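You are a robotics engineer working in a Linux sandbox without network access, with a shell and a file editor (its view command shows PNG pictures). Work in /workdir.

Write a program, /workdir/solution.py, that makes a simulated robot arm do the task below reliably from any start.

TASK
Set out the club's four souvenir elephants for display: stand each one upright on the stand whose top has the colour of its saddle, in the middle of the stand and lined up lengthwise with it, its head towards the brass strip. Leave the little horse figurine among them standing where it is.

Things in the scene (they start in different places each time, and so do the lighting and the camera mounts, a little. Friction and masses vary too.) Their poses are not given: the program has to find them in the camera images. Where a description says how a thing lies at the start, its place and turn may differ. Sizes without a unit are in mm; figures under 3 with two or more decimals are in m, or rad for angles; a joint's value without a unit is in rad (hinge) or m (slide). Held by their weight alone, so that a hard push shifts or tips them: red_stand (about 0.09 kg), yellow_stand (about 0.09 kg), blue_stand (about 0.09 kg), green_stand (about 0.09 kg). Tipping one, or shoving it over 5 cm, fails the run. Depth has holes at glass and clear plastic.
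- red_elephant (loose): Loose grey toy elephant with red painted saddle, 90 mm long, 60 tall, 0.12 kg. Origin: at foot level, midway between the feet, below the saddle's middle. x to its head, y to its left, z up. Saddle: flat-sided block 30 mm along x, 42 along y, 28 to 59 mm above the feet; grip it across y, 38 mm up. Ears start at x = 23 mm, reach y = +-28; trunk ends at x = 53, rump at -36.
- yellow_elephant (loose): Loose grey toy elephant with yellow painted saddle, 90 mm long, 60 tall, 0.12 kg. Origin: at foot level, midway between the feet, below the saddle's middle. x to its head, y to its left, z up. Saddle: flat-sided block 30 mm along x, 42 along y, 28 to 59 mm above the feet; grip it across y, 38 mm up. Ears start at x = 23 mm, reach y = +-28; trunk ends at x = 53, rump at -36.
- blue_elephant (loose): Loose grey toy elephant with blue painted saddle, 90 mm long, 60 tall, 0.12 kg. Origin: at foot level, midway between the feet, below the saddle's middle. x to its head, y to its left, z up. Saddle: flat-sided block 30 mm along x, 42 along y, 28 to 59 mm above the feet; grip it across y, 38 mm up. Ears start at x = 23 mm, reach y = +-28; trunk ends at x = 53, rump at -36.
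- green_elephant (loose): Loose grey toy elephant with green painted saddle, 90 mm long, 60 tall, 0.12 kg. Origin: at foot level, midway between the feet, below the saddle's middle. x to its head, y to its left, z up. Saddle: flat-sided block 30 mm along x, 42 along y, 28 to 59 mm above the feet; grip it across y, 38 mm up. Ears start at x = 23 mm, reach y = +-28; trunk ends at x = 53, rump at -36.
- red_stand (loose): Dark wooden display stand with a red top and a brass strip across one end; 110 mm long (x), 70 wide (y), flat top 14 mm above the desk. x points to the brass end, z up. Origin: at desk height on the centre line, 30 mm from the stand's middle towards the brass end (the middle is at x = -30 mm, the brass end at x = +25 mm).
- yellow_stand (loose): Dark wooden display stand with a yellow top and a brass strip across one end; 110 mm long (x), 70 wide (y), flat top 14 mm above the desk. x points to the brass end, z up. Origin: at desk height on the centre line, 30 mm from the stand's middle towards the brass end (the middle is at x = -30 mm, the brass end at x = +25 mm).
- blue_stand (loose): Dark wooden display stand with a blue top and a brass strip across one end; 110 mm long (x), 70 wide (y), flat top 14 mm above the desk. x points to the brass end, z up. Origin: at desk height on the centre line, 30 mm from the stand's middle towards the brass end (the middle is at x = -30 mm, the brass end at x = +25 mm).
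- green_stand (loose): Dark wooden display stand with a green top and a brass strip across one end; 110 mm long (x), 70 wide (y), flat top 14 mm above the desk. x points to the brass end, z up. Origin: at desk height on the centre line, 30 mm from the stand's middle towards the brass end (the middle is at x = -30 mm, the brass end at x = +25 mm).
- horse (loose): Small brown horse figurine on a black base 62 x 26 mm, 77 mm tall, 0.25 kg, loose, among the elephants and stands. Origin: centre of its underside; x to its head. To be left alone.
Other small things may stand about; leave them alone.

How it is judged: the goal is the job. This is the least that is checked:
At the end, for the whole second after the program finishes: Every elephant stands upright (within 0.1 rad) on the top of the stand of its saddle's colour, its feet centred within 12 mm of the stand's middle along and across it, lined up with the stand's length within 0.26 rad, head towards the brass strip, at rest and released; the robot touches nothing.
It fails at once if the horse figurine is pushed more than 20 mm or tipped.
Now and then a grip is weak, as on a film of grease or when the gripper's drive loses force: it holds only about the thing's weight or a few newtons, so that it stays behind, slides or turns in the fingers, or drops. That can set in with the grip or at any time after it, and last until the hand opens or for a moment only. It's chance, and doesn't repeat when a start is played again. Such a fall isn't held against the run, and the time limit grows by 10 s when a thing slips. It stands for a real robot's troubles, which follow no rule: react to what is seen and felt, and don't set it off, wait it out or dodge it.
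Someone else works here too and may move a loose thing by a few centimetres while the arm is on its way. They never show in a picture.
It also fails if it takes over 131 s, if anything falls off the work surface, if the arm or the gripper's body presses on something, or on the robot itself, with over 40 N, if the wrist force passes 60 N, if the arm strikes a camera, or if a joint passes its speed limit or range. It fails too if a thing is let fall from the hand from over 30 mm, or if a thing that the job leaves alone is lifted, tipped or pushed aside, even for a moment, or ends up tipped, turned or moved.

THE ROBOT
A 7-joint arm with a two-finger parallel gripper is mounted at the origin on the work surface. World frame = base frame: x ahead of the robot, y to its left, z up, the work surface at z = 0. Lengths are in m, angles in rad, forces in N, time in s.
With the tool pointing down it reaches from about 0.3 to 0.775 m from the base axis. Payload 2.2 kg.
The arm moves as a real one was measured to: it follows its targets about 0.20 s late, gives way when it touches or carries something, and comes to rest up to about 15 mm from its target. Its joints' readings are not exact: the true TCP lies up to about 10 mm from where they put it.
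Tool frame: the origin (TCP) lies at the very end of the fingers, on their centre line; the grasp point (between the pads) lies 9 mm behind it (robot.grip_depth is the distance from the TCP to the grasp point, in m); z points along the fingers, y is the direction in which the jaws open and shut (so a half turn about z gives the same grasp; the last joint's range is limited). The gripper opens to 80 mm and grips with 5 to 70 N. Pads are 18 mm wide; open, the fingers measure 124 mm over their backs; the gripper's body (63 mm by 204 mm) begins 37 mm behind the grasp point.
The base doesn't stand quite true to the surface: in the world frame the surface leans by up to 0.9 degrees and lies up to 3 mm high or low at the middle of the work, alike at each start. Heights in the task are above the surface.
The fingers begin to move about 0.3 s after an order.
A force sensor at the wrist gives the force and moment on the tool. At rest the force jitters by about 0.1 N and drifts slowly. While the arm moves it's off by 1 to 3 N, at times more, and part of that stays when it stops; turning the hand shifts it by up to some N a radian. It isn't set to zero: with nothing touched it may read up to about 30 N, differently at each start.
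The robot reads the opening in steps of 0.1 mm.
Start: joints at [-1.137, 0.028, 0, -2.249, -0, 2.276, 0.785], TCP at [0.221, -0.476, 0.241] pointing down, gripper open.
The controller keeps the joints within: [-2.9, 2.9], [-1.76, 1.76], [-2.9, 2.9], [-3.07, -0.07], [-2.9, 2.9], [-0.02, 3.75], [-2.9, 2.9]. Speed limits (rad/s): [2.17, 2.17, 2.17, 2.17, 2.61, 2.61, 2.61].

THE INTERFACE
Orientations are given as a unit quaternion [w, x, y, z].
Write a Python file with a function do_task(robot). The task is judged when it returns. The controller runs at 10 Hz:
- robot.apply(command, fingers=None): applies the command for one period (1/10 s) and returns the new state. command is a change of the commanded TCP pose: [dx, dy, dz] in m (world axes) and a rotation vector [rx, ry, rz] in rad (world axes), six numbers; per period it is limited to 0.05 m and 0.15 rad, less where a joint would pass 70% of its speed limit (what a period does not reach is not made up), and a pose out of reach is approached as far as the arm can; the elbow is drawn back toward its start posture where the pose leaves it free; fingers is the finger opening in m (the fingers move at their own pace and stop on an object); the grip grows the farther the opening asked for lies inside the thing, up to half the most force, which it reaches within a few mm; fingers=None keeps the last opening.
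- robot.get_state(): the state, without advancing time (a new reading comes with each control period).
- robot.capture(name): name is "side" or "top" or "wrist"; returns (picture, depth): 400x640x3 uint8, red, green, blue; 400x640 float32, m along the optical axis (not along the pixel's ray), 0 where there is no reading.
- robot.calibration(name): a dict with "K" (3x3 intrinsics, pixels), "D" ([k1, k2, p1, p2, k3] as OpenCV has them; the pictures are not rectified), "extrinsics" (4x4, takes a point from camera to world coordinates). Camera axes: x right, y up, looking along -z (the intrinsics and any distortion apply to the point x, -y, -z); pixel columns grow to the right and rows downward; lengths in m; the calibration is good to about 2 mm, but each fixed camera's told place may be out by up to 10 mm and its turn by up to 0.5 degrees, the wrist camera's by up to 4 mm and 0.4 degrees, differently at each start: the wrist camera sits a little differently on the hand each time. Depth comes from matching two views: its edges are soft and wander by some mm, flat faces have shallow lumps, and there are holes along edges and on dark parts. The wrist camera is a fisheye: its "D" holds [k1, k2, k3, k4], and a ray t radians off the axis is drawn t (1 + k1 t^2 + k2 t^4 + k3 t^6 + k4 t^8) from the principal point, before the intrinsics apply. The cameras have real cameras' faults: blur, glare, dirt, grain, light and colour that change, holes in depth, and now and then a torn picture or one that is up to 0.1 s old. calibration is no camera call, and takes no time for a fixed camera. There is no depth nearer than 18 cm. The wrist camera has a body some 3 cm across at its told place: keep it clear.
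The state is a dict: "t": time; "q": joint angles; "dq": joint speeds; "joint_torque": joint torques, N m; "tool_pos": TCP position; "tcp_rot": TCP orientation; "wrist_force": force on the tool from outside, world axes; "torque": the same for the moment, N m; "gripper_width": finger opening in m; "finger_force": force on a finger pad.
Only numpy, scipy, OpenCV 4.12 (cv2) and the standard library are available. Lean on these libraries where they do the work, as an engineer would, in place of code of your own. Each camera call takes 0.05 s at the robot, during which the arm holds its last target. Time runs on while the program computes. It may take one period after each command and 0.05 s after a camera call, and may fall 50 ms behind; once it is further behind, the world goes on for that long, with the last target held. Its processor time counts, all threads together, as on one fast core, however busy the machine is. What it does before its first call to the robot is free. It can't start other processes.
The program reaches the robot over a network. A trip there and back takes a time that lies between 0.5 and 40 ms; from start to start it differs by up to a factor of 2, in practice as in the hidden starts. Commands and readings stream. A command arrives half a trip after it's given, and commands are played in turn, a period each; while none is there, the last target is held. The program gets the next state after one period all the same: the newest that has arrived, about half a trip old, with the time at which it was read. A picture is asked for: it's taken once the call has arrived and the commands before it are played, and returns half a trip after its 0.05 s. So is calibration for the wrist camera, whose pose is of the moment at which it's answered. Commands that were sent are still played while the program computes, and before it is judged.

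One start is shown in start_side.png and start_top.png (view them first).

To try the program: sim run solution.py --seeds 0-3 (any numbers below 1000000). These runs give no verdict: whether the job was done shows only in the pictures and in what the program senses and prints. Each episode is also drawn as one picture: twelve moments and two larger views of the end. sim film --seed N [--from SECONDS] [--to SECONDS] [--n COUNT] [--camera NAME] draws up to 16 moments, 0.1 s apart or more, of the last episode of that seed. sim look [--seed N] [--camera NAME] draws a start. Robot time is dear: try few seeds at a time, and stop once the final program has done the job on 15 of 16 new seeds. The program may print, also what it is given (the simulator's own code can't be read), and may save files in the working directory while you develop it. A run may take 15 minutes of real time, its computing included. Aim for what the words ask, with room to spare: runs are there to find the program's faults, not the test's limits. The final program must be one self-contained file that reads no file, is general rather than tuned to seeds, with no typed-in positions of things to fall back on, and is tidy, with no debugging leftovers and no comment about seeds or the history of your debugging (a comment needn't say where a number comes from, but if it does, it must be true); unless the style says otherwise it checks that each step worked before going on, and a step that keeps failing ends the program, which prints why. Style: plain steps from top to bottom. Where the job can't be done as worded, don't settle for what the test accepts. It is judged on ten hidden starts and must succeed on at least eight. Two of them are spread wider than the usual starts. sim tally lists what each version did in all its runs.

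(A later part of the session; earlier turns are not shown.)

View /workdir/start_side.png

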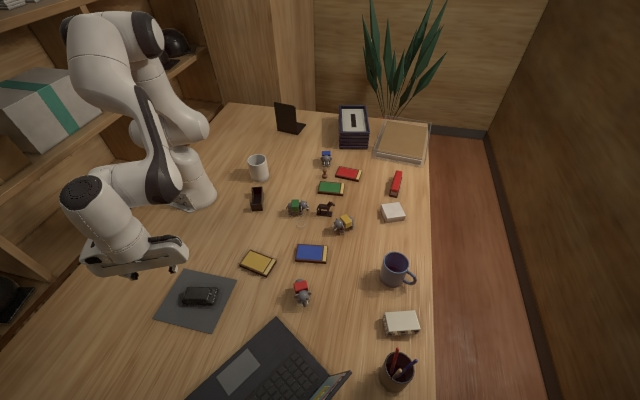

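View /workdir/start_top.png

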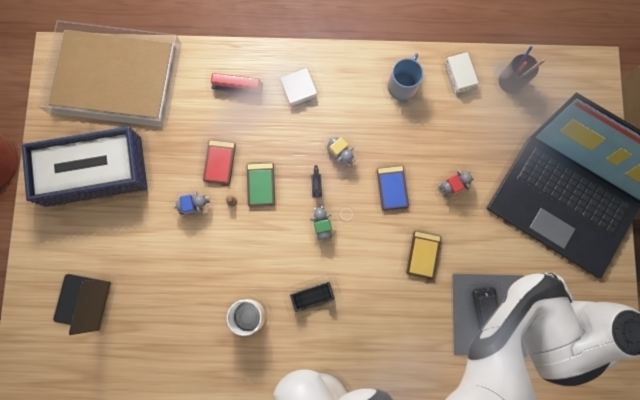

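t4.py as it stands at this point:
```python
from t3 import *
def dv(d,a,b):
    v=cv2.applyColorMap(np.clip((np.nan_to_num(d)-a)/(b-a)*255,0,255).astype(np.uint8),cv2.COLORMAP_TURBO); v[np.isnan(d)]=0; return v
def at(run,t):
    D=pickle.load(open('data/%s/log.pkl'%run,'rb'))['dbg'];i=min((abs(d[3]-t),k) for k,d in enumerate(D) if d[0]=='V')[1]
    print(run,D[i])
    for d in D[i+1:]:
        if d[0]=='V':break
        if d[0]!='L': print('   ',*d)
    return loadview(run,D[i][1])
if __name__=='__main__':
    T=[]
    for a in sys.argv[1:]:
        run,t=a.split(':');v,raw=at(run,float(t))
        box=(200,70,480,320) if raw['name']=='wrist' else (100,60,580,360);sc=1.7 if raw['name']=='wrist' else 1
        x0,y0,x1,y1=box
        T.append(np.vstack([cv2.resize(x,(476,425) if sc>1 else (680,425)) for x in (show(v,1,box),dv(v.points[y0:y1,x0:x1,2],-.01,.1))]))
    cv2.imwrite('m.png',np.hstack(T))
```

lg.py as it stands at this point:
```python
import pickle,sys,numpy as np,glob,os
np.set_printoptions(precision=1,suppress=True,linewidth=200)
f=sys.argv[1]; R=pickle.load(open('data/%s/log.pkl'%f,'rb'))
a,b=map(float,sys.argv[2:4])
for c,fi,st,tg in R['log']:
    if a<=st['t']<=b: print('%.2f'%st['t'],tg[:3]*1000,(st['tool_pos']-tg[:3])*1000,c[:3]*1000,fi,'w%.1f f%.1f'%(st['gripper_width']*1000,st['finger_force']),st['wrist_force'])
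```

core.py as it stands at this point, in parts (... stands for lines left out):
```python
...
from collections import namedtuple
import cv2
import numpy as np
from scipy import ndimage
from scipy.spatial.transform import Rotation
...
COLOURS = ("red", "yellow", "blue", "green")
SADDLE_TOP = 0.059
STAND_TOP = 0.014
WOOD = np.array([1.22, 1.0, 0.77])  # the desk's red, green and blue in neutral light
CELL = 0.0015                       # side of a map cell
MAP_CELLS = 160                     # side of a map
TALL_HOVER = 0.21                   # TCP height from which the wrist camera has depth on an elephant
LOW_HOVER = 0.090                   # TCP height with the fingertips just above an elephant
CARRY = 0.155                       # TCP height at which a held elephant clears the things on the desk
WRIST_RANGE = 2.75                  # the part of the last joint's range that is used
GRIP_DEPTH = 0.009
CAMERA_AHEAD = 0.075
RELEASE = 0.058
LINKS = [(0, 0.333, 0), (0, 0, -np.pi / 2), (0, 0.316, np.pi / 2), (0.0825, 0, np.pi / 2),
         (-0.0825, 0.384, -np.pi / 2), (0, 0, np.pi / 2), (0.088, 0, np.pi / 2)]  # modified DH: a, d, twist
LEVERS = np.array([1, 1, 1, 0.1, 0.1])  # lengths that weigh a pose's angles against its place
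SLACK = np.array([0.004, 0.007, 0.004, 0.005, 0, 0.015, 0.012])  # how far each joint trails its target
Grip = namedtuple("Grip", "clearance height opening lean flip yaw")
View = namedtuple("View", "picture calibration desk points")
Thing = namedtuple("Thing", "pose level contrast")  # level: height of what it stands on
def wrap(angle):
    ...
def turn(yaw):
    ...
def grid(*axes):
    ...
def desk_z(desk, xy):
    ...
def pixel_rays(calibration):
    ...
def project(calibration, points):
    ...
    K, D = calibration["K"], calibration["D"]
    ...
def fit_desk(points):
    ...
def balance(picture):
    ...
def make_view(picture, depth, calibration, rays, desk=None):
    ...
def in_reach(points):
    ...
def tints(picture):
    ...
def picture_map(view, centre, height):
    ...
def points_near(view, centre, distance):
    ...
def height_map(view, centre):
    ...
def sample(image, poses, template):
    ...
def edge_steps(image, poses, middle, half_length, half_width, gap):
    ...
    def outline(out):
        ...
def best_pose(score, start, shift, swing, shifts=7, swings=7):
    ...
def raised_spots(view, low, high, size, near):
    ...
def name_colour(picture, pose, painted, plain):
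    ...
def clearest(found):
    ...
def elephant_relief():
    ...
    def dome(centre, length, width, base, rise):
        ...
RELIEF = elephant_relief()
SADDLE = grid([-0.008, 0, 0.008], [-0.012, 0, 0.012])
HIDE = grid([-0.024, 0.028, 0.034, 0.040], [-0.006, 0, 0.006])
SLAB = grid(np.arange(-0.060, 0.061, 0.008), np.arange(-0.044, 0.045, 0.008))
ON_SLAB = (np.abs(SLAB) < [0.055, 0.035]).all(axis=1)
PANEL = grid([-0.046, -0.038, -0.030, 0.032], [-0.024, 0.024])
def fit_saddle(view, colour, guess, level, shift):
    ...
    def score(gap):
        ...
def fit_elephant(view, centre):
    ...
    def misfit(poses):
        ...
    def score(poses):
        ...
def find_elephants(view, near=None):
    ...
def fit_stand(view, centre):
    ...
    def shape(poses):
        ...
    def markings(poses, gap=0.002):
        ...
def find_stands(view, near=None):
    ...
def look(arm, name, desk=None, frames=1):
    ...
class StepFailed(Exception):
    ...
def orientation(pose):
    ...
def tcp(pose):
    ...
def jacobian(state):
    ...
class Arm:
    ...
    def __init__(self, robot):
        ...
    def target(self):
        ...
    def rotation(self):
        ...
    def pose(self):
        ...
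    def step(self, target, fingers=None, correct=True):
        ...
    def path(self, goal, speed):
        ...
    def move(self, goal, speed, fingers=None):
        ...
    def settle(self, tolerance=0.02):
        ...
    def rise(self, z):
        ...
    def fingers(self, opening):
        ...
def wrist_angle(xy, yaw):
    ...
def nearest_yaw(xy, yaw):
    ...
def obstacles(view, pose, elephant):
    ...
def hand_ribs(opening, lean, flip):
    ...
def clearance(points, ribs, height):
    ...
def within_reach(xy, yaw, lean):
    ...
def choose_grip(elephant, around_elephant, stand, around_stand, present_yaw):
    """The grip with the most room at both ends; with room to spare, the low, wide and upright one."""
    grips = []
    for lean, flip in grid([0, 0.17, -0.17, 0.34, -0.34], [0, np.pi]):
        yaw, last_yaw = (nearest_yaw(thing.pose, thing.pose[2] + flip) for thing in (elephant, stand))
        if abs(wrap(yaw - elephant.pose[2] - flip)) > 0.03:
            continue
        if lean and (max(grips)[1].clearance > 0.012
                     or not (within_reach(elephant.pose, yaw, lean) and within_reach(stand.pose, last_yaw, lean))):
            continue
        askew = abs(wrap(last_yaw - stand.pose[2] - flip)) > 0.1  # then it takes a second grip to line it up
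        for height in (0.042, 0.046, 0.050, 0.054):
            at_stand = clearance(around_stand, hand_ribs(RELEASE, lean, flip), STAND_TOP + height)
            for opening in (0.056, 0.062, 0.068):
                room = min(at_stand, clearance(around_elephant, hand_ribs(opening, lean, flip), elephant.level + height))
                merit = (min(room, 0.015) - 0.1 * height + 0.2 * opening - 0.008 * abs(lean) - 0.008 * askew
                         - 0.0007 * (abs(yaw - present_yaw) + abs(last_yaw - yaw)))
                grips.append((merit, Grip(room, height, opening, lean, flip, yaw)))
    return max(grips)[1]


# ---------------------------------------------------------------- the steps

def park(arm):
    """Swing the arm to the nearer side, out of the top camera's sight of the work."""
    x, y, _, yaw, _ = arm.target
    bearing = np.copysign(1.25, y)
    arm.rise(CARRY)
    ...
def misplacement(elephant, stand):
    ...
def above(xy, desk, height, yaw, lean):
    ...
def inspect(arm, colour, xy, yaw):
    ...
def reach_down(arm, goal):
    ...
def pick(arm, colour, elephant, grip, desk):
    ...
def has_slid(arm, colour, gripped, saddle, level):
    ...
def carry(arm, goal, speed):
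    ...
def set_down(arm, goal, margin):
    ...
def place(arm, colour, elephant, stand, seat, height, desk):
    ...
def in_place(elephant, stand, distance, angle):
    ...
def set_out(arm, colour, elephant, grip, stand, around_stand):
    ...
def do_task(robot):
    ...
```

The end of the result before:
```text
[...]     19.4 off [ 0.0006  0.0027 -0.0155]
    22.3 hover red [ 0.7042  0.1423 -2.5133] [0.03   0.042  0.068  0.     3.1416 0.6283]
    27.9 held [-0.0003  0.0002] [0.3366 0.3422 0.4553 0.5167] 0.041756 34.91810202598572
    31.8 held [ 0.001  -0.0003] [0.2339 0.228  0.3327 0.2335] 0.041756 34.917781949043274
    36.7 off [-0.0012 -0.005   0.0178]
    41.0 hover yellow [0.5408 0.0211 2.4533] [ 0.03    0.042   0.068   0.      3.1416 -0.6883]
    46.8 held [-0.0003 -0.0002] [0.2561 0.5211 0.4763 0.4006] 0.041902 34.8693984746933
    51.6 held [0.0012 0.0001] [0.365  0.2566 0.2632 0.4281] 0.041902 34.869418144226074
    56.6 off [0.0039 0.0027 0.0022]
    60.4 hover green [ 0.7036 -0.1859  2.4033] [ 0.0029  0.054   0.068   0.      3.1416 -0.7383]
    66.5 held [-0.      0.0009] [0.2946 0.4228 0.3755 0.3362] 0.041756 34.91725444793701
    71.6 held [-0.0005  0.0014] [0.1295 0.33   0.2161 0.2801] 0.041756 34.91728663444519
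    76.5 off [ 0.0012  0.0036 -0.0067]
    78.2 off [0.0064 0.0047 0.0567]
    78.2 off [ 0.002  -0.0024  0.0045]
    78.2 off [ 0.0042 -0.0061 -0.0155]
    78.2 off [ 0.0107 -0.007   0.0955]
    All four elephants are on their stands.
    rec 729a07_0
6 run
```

```bash
cd /workdir; python3 - <<'E'
s=open('core.py').read()
a=s.index("                merit = (min(room"); b=s.index("# ---------------------------------------------------------------- the steps")
s=s[:a]+'''                cost = (10 * np.exp(-room / 0.005) + ((height - 0.042) / 0.013) ** 2 + ((0.068 - opening) / 0.014) ** 2
                        + 3 * abs(lean) + 3 * askew + 0.2 * (abs(yaw - present_yaw) + abs(last_yaw - yaw)))
                grips.append((cost, Grip(room, height, opening, lean, flip, yaw)))
    return min(grips)[1]


'''+s[b:]
s=s.replace("max(grips)[1].clearance > 0.012","min(grips)[1].clearance > 0.012").replace("(0.042, 0.046, 0.050, 0.054)","(0.042, 0.046, 0.050, 0.054, 0.058)")
open('core.py','w').write(s)
E
cat > topple.py <<'E'

def topple(arm,colour,sign):
    view=look(arm,'top',frames=3); e=find_elephants(view)[colour]
    yaw=nearest_yaw(e.pose,wrap(2*e.pose[2])/2)
    view,e=inspect(arm,colour,e.pose[:2],yaw)
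    d=turn(e.pose[2])@[0,sign]
    arm.move(above(e.pose[:2]-.04*d,view.desk,.1,yaw,0),.3,0.0)
    arm.move(above(e.pose[:2]-.04*d,view.desk,.058,yaw,0),.1)
    arm.move(above(e.pose[:2]+.008*d,view.desk,.058,yaw,0),.1)
    arm.rise(.13); arm.fingers(.068)
    return e.pose[:2]+.045*d,yaw,view.desk
E
(cat core.py topple.py; cat <<'E'
def do_task(robot):
    arm=Arm(robot)
    xy,yaw,desk=topple(arm,'yellow',1)
    for z,back in ((.21,.05),(.17,.075),(.07,.075)):
        arm.move(np.r_[xy-turn(yaw)@[back,0],z,yaw,0],.3);arm.settle();look(arm,'wrist',desk if z<.1 else None)
    park(arm);look(arm,'top',frames=3)
E
cat wrap.py) > exp.py; sim run exp.py --seeds 12 | tail -5; cat > t8.py <<'E'
from t4 import *
run=sys.argv[1]
T=[]
for i in (2,3,4):
    v,raw=loadview(run,i);c=v.calibration['extrinsics'][:3,3]
    P=S.points_near(loadview(run,3)[0],loadview(run,3)[0].calibration['extrinsics'][:2,3],.07);ctr=P[P[:,2]>.02][:,:2].mean(0)
    S.CELL=.0003;S.MAP_CELLS=480
    pic=S.picture_map(v,ctr,.03);S.CELL=.0015;S.MAP_CELLS=160
    h=S.height_map(v,ctr)[32:128,32:128] if i<4 else np.zeros((96,96))
    T.append(np.vstack([np.clip(pic[...,::-1]*150,0,255).astype(np.uint8),cv2.resize(dv(h,0,.06),(480,480),interpolation=0)]))
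    if i==3: print((h[16:80:3,16:80:3]*1000).round().astype(int))
cv2.imwrite('m.png',np.hstack(T))
E
python3 t8.py $(ls -t data | head -1)
```

View /workdir/m.png

```text
  peaks (forces smoothed over 0.04 s; joint_speed as a share of its limit): {'wrist_N': 1.95, 'joint_speed': 0.32}
  printed:
    rec 14ac32_1
seed 12 drawn, picture: /workdir/pics/film_30_12.png
1 run
[[ 0  0  0  0  0  0  0  0  0  0  0  0  0  0  0  0  0  0  0  0  0  0]
 [ 0  0  0  0  0  0  0  0  0  0  0  0  0  0  0  0  0  0  0  0  0  0]
 [ 0  0  0  0  0  0  0  0  0  0  0  0  0  0  0  0  0  0  0  0  0  0]
 [ 0  0  0  0  0  0  0  0  0  0  0  0  0  0  0  0  0  0  0  0  0  0]
 [ 0  0  0  0  0  0  0  0  0  0  0  0  0  0  0  1  0  0  0  0  0  0]
 [ 0  0  0  0  0  0  0  0  0  0  0  0  0  0  0  0  0  0  0  0  0  0]
 [ 0  0  0  0  0  0  0  0  0  0  0  0  0  0  0  0  0  0  0  0  0  0]
 [ 0  0  0  0  0  0  0  0  1  0  1  4 17 21  7  1  0  0  0  0  0  0]
 [ 0  0  0  0  0  0  0  0 17 16 14 36 45 33 33  0  0  0  0  0  0  0]
 [ 0  0  0  0  0  0  0  0  5 39 44 50 49 49 44  0  0  0  0  0  0  0]
 [ 0  0  0  0  0  0  0  0  7 42 50 53 53 51 36  0  0  0  0  0  0  0]
 [ 0  0  0  0  0  0  0  5 37 50 52 54 53 48 36  0  0  0  0  0  0  0]
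 [ 0  0  0  0  0  0  0 12 42 49 53 48 52 49 48  0  0  0  0  0  0  0]
 [ 0  0  0  0  0  0  0 10 38 48 45 45 48 52 49  0  0  0  0  0  0  0]
 [ 0  0  0  0  0  0  0  1 31 45 31 45 45 48 36  0  0  0  0  0  0  0]
 [ 0  1  0  0  0  0  0  0  0  0  0  0  0  0  0  0  0  0  0 33 33  2]
 [ 0  0  0  0  0  0  0  0  0  0  0  0  0  0  0  0 36 33 33 33 33  5]
 [ 0  0  0  0  0  0  0  0  0  0  0  0  0  0  0  0 36 33 33 33  5  0]
 [ 0  0  0  0  0  0  0  0  0  0  0  0  0  0  0 36 36 33 33 33  0  0]
 [ 0  0  0  0  0  0  0  0  0  0  0  0  0  0  0 36 36  7  7  7  0  0]
 [ 0  0  0  0  0  0  0  0  0  0  0  0  0  0  0 32  7  0  0  0  0  0]
 [ 0  0  0  0  0  0  0  0  1  0  0  0  0  0 32  1  0  0  0  0  0  0]]
```

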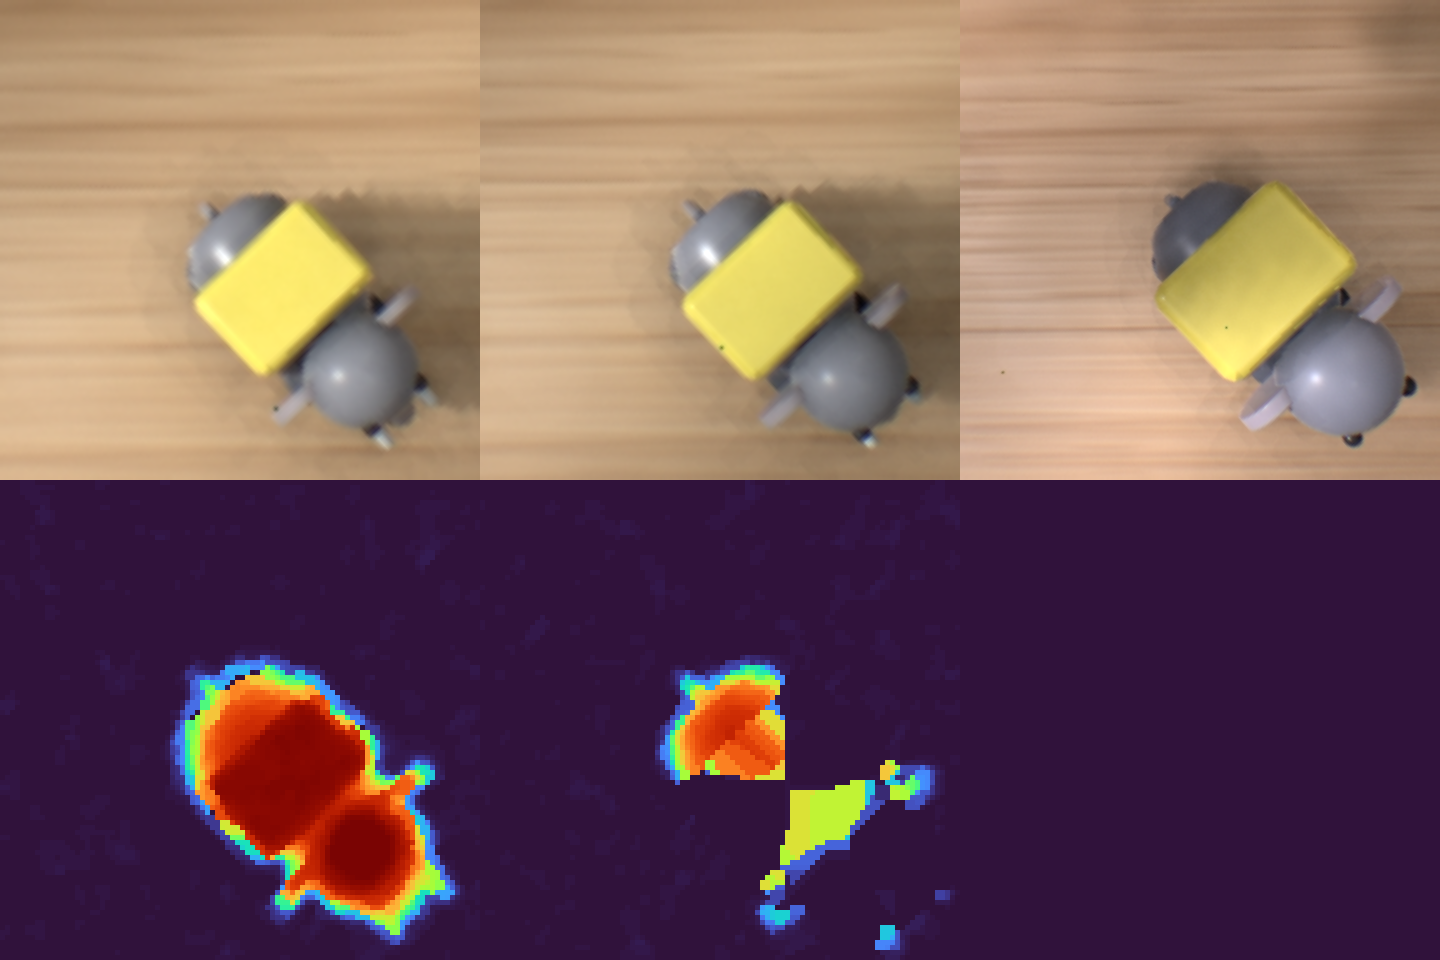

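```bash
cd /workdir; cat > topple.py <<'E'

def topple(arm,colour,sign):
    view=look(arm,'top',frames=3); e=find_elephants(view)[colour]
    yaw=nearest_yaw(e.pose,wrap(2*e.pose[2])/2)
    view,e=inspect(arm,colour,e.pose[:2],yaw)
    arm.move(above(e.pose,view.desk,.056,yaw,0),.15); arm.settle(.003); arm.fingers(0.0)
    arm.move(arm.target+[0,0,.008,0,0],.1)
    ax=np.r_[turn(e.pose[2])@[sign,0],0]
    for _ in range(8): arm.robot.apply(np.r_[0,0,0,.11*ax])
    for _ in range(3): arm.robot.apply(np.zeros(6))
    for _ in range(8): arm.robot.apply(np.zeros(6),.08)
    for _ in range(8): arm.robot.apply(np.r_[0,0,.01,-.11*ax])
    arm.targets=[arm.target+[0,0,.08,0,0]]*4
    for _ in range(3): arm.step(arm.target,correct=False)
    return e.pose[:2],yaw,view.desk
E
(cat core.py topple.py; cat <<'E'
def do_task(robot):
    arm=Arm(robot)
    xy,yaw,desk=topple(arm,'yellow',1)
    for z,back in ((.21,.05),(.19,.075),(.07,.075)):
        arm.move(np.r_[xy-turn(yaw)@[back,0],z,yaw,0],.3);arm.settle();look(arm,'wrist',desk if z<.1 else None)
    park(arm);look(arm,'top',frames=3)
E
cat wrap.py) > exp.py; sim run exp.py --seeds 12 | tail -5; python3 t8.py $(ls -t data | head -1)
```

View /workdir/m.png

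```text
  peaks (forces smoothed over 0.04 s; joint_speed as a share of its limit): {'wrist_N': 2.08, 'joint_speed': 0.56}
  printed:
    rec 14ac32_2
seed 12 drawn, picture: /workdir/pics/film_31_12.png
1 run
[[ 0  0  0 -1  0  0  0  0  0  2  0  0  0  0  0  0  0  0  0  0  0  0]
 [ 0  0  0  0  0  1  2  3  8 13  9  7  1  7  1  0  0  0  0  1  0  0]
 [ 0  0  0  0  0  3 22 21 23 36  0 14 25 22  9  1  0  0  0  0  0  0]
 [ 0  0  0  0  0 12 39 44 44 43 43 43  7  7  0  7  1  0  0  0  0  0]
 [ 0  0  0  0  6 33 45 50 50 50 48 48 51 40  6  0  7  0  0  0  0  0]
 [ 0  0  0  0  8 43 50 53 53 52 57 59 58 47 45  1  7  7  0  0  0  0]
 [ 0  0  0  5 39 48 52 54 54 59 59 59 59 58 45  7  1  7  4  0  0  0]
 [ 0  0  0  2 35 48 52 56 59 59 59 59 59 59 56 42 41  0  3  0  0  0]
 [ 0  0  0  1 31 47 54 59 59 59 60 59 59 59 59 55 40 17  1  0  4  1]
 [ 0  0  0  1  2 57 59 59 60 59 59 59 59 59 59 54 22 14  2  6  0  6]
 [ 0  0  0  0  0 57 59 60 59 59 59 59 59 59 55 44 27 50 43 35  6  0]
 [ 0  0  0  0  0  0 58 59 59 59 59 59 58 56 53 52 54 47 47 16  1  0]
 [ 0  0  0  0  0  0 55 59 59 59 59 59 56 57 58 58 56 43 39  0  7  1]
 [ 0  0  0  0  0  0  0 57 59 59 57 53 59 61 61 61 59 55 45  1 11  1]
 [ 0  0  0  0  0  0  0  0 56 56 47 54 59 62 62 62 60 56 43  7 13  2]
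 [ 0  0  0  0  0  0  0  0  0  6 29 55 60 62 62 57 60 57 48 10 16  2]
 [ 0  0  0  0  0  0  0  0  0  1 53 53 57 60 60 52 58 54 49 29 15  4]
 [ 0  0  0  0  0  0  0  0  0 49 38  4 52 58 58 58 55 49 36 29 20  7]
 [ 0  0  0  0  0  0  0  0  0  1  5  1  0  2 53 51 40 34 21 12  2  1]
 [ 0  0  0  0  0  0  1  0  0  0  0  0  0  0  0 34 32 16  6  2  0  0]
 [ 0  0  0  0  0  0  0  0  0  0  0  0  0  0  0  0 23  8  1  0  0  0]
 [ 0  0  0  0  0  0  0  0  0  0  0  0  0  0  0  0  0  1  0  0  0  0]]
```

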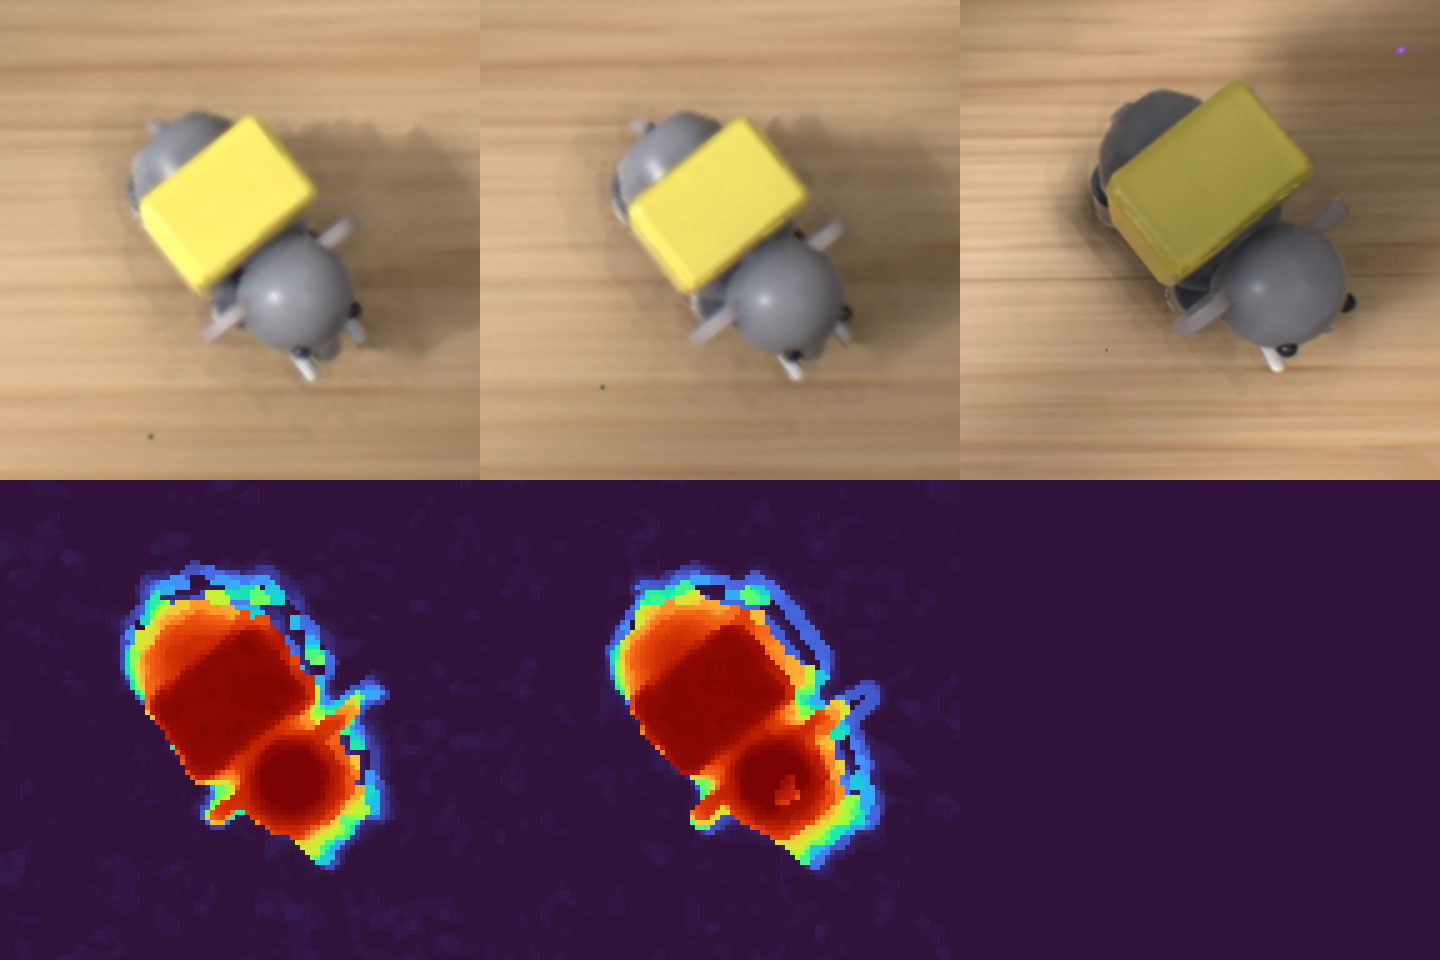

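```bash
cd /workdir; sim film --seed 12 --from 7.2 --to 10.2 --n 16 --camera wrist; python3 lg.py 14ac32_2 6.5 10.5 | cut -c1-130
```

```text
picture: /workdir/pics/part_0_12.png
6.53 [434.3 292.2  63.6] [  1.8   0.1 -12.4] [0. 0. 0.] 0.0 w80.4 f0.0 [ 7.1 22.8 -5.9]
6.63 [434.3 292.2  63.6] [  1.8  -0.1 -12.5] [0. 0. 0.] 0.0 w77.1 f0.0 [ 7.2 22.5 -5.6]
6.73 [434.3 292.2  63.6] [  1.8  -0.2 -12.6] [0. 0. 0.] 0.0 w68.0 f0.0 [ 7.2 22.5 -5.3]
6.83 [434.3 292.2  63.6] [  1.8  -0.3 -12.7] [0. 0. 0.] 0.0 w58.1 f0.0 [ 7.1 22.6 -5.5]
6.93 [434.3 292.2  63.6] [  1.7  -0.3 -12.8] [0. 0. 0.] 0.0 w48.2 f0.0 [ 7.3 23.  -5.5]
7.03 [434.3 292.2  63.6] [  1.6  -0.2 -12.9] [0. 0. 0.] 0.0 w41.8 f35.0 [ 7.6 22.7 -4.7]
7.13 [434.3 292.2  63.6] [  1.6  -0.2 -12.9] [0. 0. 0.] 0.0 w41.8 f35.0 [ 7.1 22.7 -4.3]
7.23 [434.3 292.2  64. ] [  1.6  -0.1 -13.3] [ 0.2 -0.4  1.9] None w41.8 f35.0 [ 7.1 22.6 -4.5]
7.33 [434.3 292.2  65.4] [  1.6  -0.1 -14.7] [-0.6 -0.5  3.2] None w41.8 f35.0 [ 7.2 22.4 -5.5]
7.43 [434.3 292.2  67.6] [  1.6  -0.1 -16.8] [-0.8 -0.7  4.8] None w41.8 f35.0 [ 7.3 22.3 -6.9]
7.53 [434.3 292.2  69.8] [  1.8   0.1 -18.3] [-1.3 -0.9  4.1] None w41.8 f35.0 [ 7.3 22.7 -7.1]
7.63 [434.3 292.2  71.2] [  1.7  -0.3 -17.6] [-1.1 -0.6  2. ] None w41.8 f35.0 [ 7.  22.5 -6.7]
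7.73 [434.3 292.2  71.6] [  1.5  -0.8 -14.6] [-0.3  0.2  1.1] None w41.8 f35.0 [ 6.9 22.5 -7. ]
7.83 [434.3 292.2  71.6] [  1.5  -0.8 -11. ] [0. 0. 0.] None w41.8 f35.0 [ 6.9 22.5 -6.9]
7.93 [434.3 292.2  71.6] [ 0.   0.4 -8.7] [0. 0. 0.] None w41.8 f35.0 [ 7.3 23.3 -6.5]
8.03 [434.3 292.2  71.6] [-4.6  2.2 -8.1] [0. 0. 0.] None w41.8 f35.0 [ 6.7 23.6 -8. ]
8.13 [434.3 292.2  71.6] [-7.8 -0.4 -6.6] [0. 0. 0.] None w41.8 f35.0 [ 5.6 23.1 -7.9]
8.23 [434.3 292.2  71.6] [-8.4 -6.  -3.7] [0. 0. 0.] None w41.8 f35.0 [ 7.7 24.1 -7.9]
8.33 [434.3 292.2  71.6] [ -8.1 -10.9  -1.1] [0. 0. 0.] None w41.8 f35.0 [ 6.9 21.7 -7.9]
8.43 [434.3 292.2  71.6] [ -8.4 -13.4   0.5] [0. 0. 0.] None w41.8 f35.0 [ 7.4 22.1 -6.5]
8.53 [434.3 292.2  71.6] [ -9.5 -13.9   1. ] [0. 0. 0.] None w41.8 f35.0 [ 6.7 22.5 -7.8]
8.63 [434.3 292.2  71.6] [-10.8 -13.2   1.1] [0. 0. 0.] None w41.8 f35.0 [ 6.8 22.9 -7.1]
8.73 [434.3 292.2  71.6] [ -9.6 -13.5  -0.3] [0. 0. 0.] None w41.8 f35.0 [ 6.8 23.2 -7.3]
8.83 [434.3 292.2  71.6] [ -6.2 -14.5  -3.9] [0. 0. 0.] None w41.8 f35.0 [ 7.5 22.3 -7.6]
8.93 [434.3 292.2  71.6] [ -4.7 -13.2  -6.3] [0. 0. 0.] 0.08 w41.8 f35.0 [ 6.9 22.  -7.6]
9.03 [434.3 292.2  71.6] [ -4.8 -10.2  -6.5] [0. 0. 0.] 0.08 w41.8 f35.0 [ 7.  22.9 -7.2]
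9.13 [434.3 292.2  71.6] [-4.9 -8.  -5.5] [0. 0. 0.] 0.08 w41.8 f35.0 [ 7.3 22.8 -7.4]
9.23 [434.3 292.2  71.6] [-4.8 -7.1 -4.8] [0. 0. 0.] 0.08 w45.1 f0.0 [ 6.8 22.5 -5.5]
9.33 [434.3 292.2  71.6] [-4.3 -6.6 -4. ] [0. 0. 0.] 0.08 w54.2 f0.0 [ 6.7 22.6 -5.3]
9.43 [434.3 292.2  71.6] [-3.9 -6.3 -3.5] [0. 0. 0.] 0.08 w64.1 f0.0 [ 6.7 22.6 -5.7]
9.53 [434.3 292.2  71.6] [-3.9 -6.2 -3.3] [0. 0. 0.] 0.08 w74.0 f0.0 [ 6.9 22.5 -5.9]
9.63 [434.3 292.2  71.6] [-3.9 -6.1 -3.3] [0. 0. 0.] 0.08 w79.3 f0.0 [ 7.  22.4 -5.4]
9.73 [434.3 292.2  71.6] [-3.9 -6.  -3.2] [ 0.  0. 10.] None w79.9 f0.0 [ 6.8 22.5 -5.5]
9.83 [434.3 292.2  71.6] [-3.3 -5.3 -2.7] [ 0.  0. 10.] None w80.0 f0.0 [ 6.2 22.5 -6.4]
9.93 [434.3 292.2  71.6] [ 2.1 -2.7 -0.6] [ 0.  0. 10.] None w80.0 f0.0 [ 6.6 22.3 -6.4]
10.03 [434.3 292.2  71.6] [6.5 0.2 4.7] [ 0.  0. 10.] None w80.0 f0.0 [ 7.8 21.4 -6.3]
10.13 [434.3 292.2  71.6] [ 8.1  4.1 14.1] [ 0.  0. 10.] None w80.0 f0.0 [ 7.6 22.6 -6.8]
10.23 [434.3 292.2  71.6] [ 7.8  7.9 26. ] [ 0.  0. 10.] None w80.0 f0.0 [ 7.9 22.2 -7.3]
10.33 [434.3 292.2  71.6] [ 6.4 10.  38.7] [ 0.  0. 10.] None w80.0 f0.0 [ 8.3 23.  -6.2]
10.43 [434.3 292.2  71.6] [ 4.9  9.9 50.7] [ 0.  0. 10.] None w80.0 f0.0 [ 7.  23.5 -5.8]
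```

View /workdir/pics/part_0_12.png

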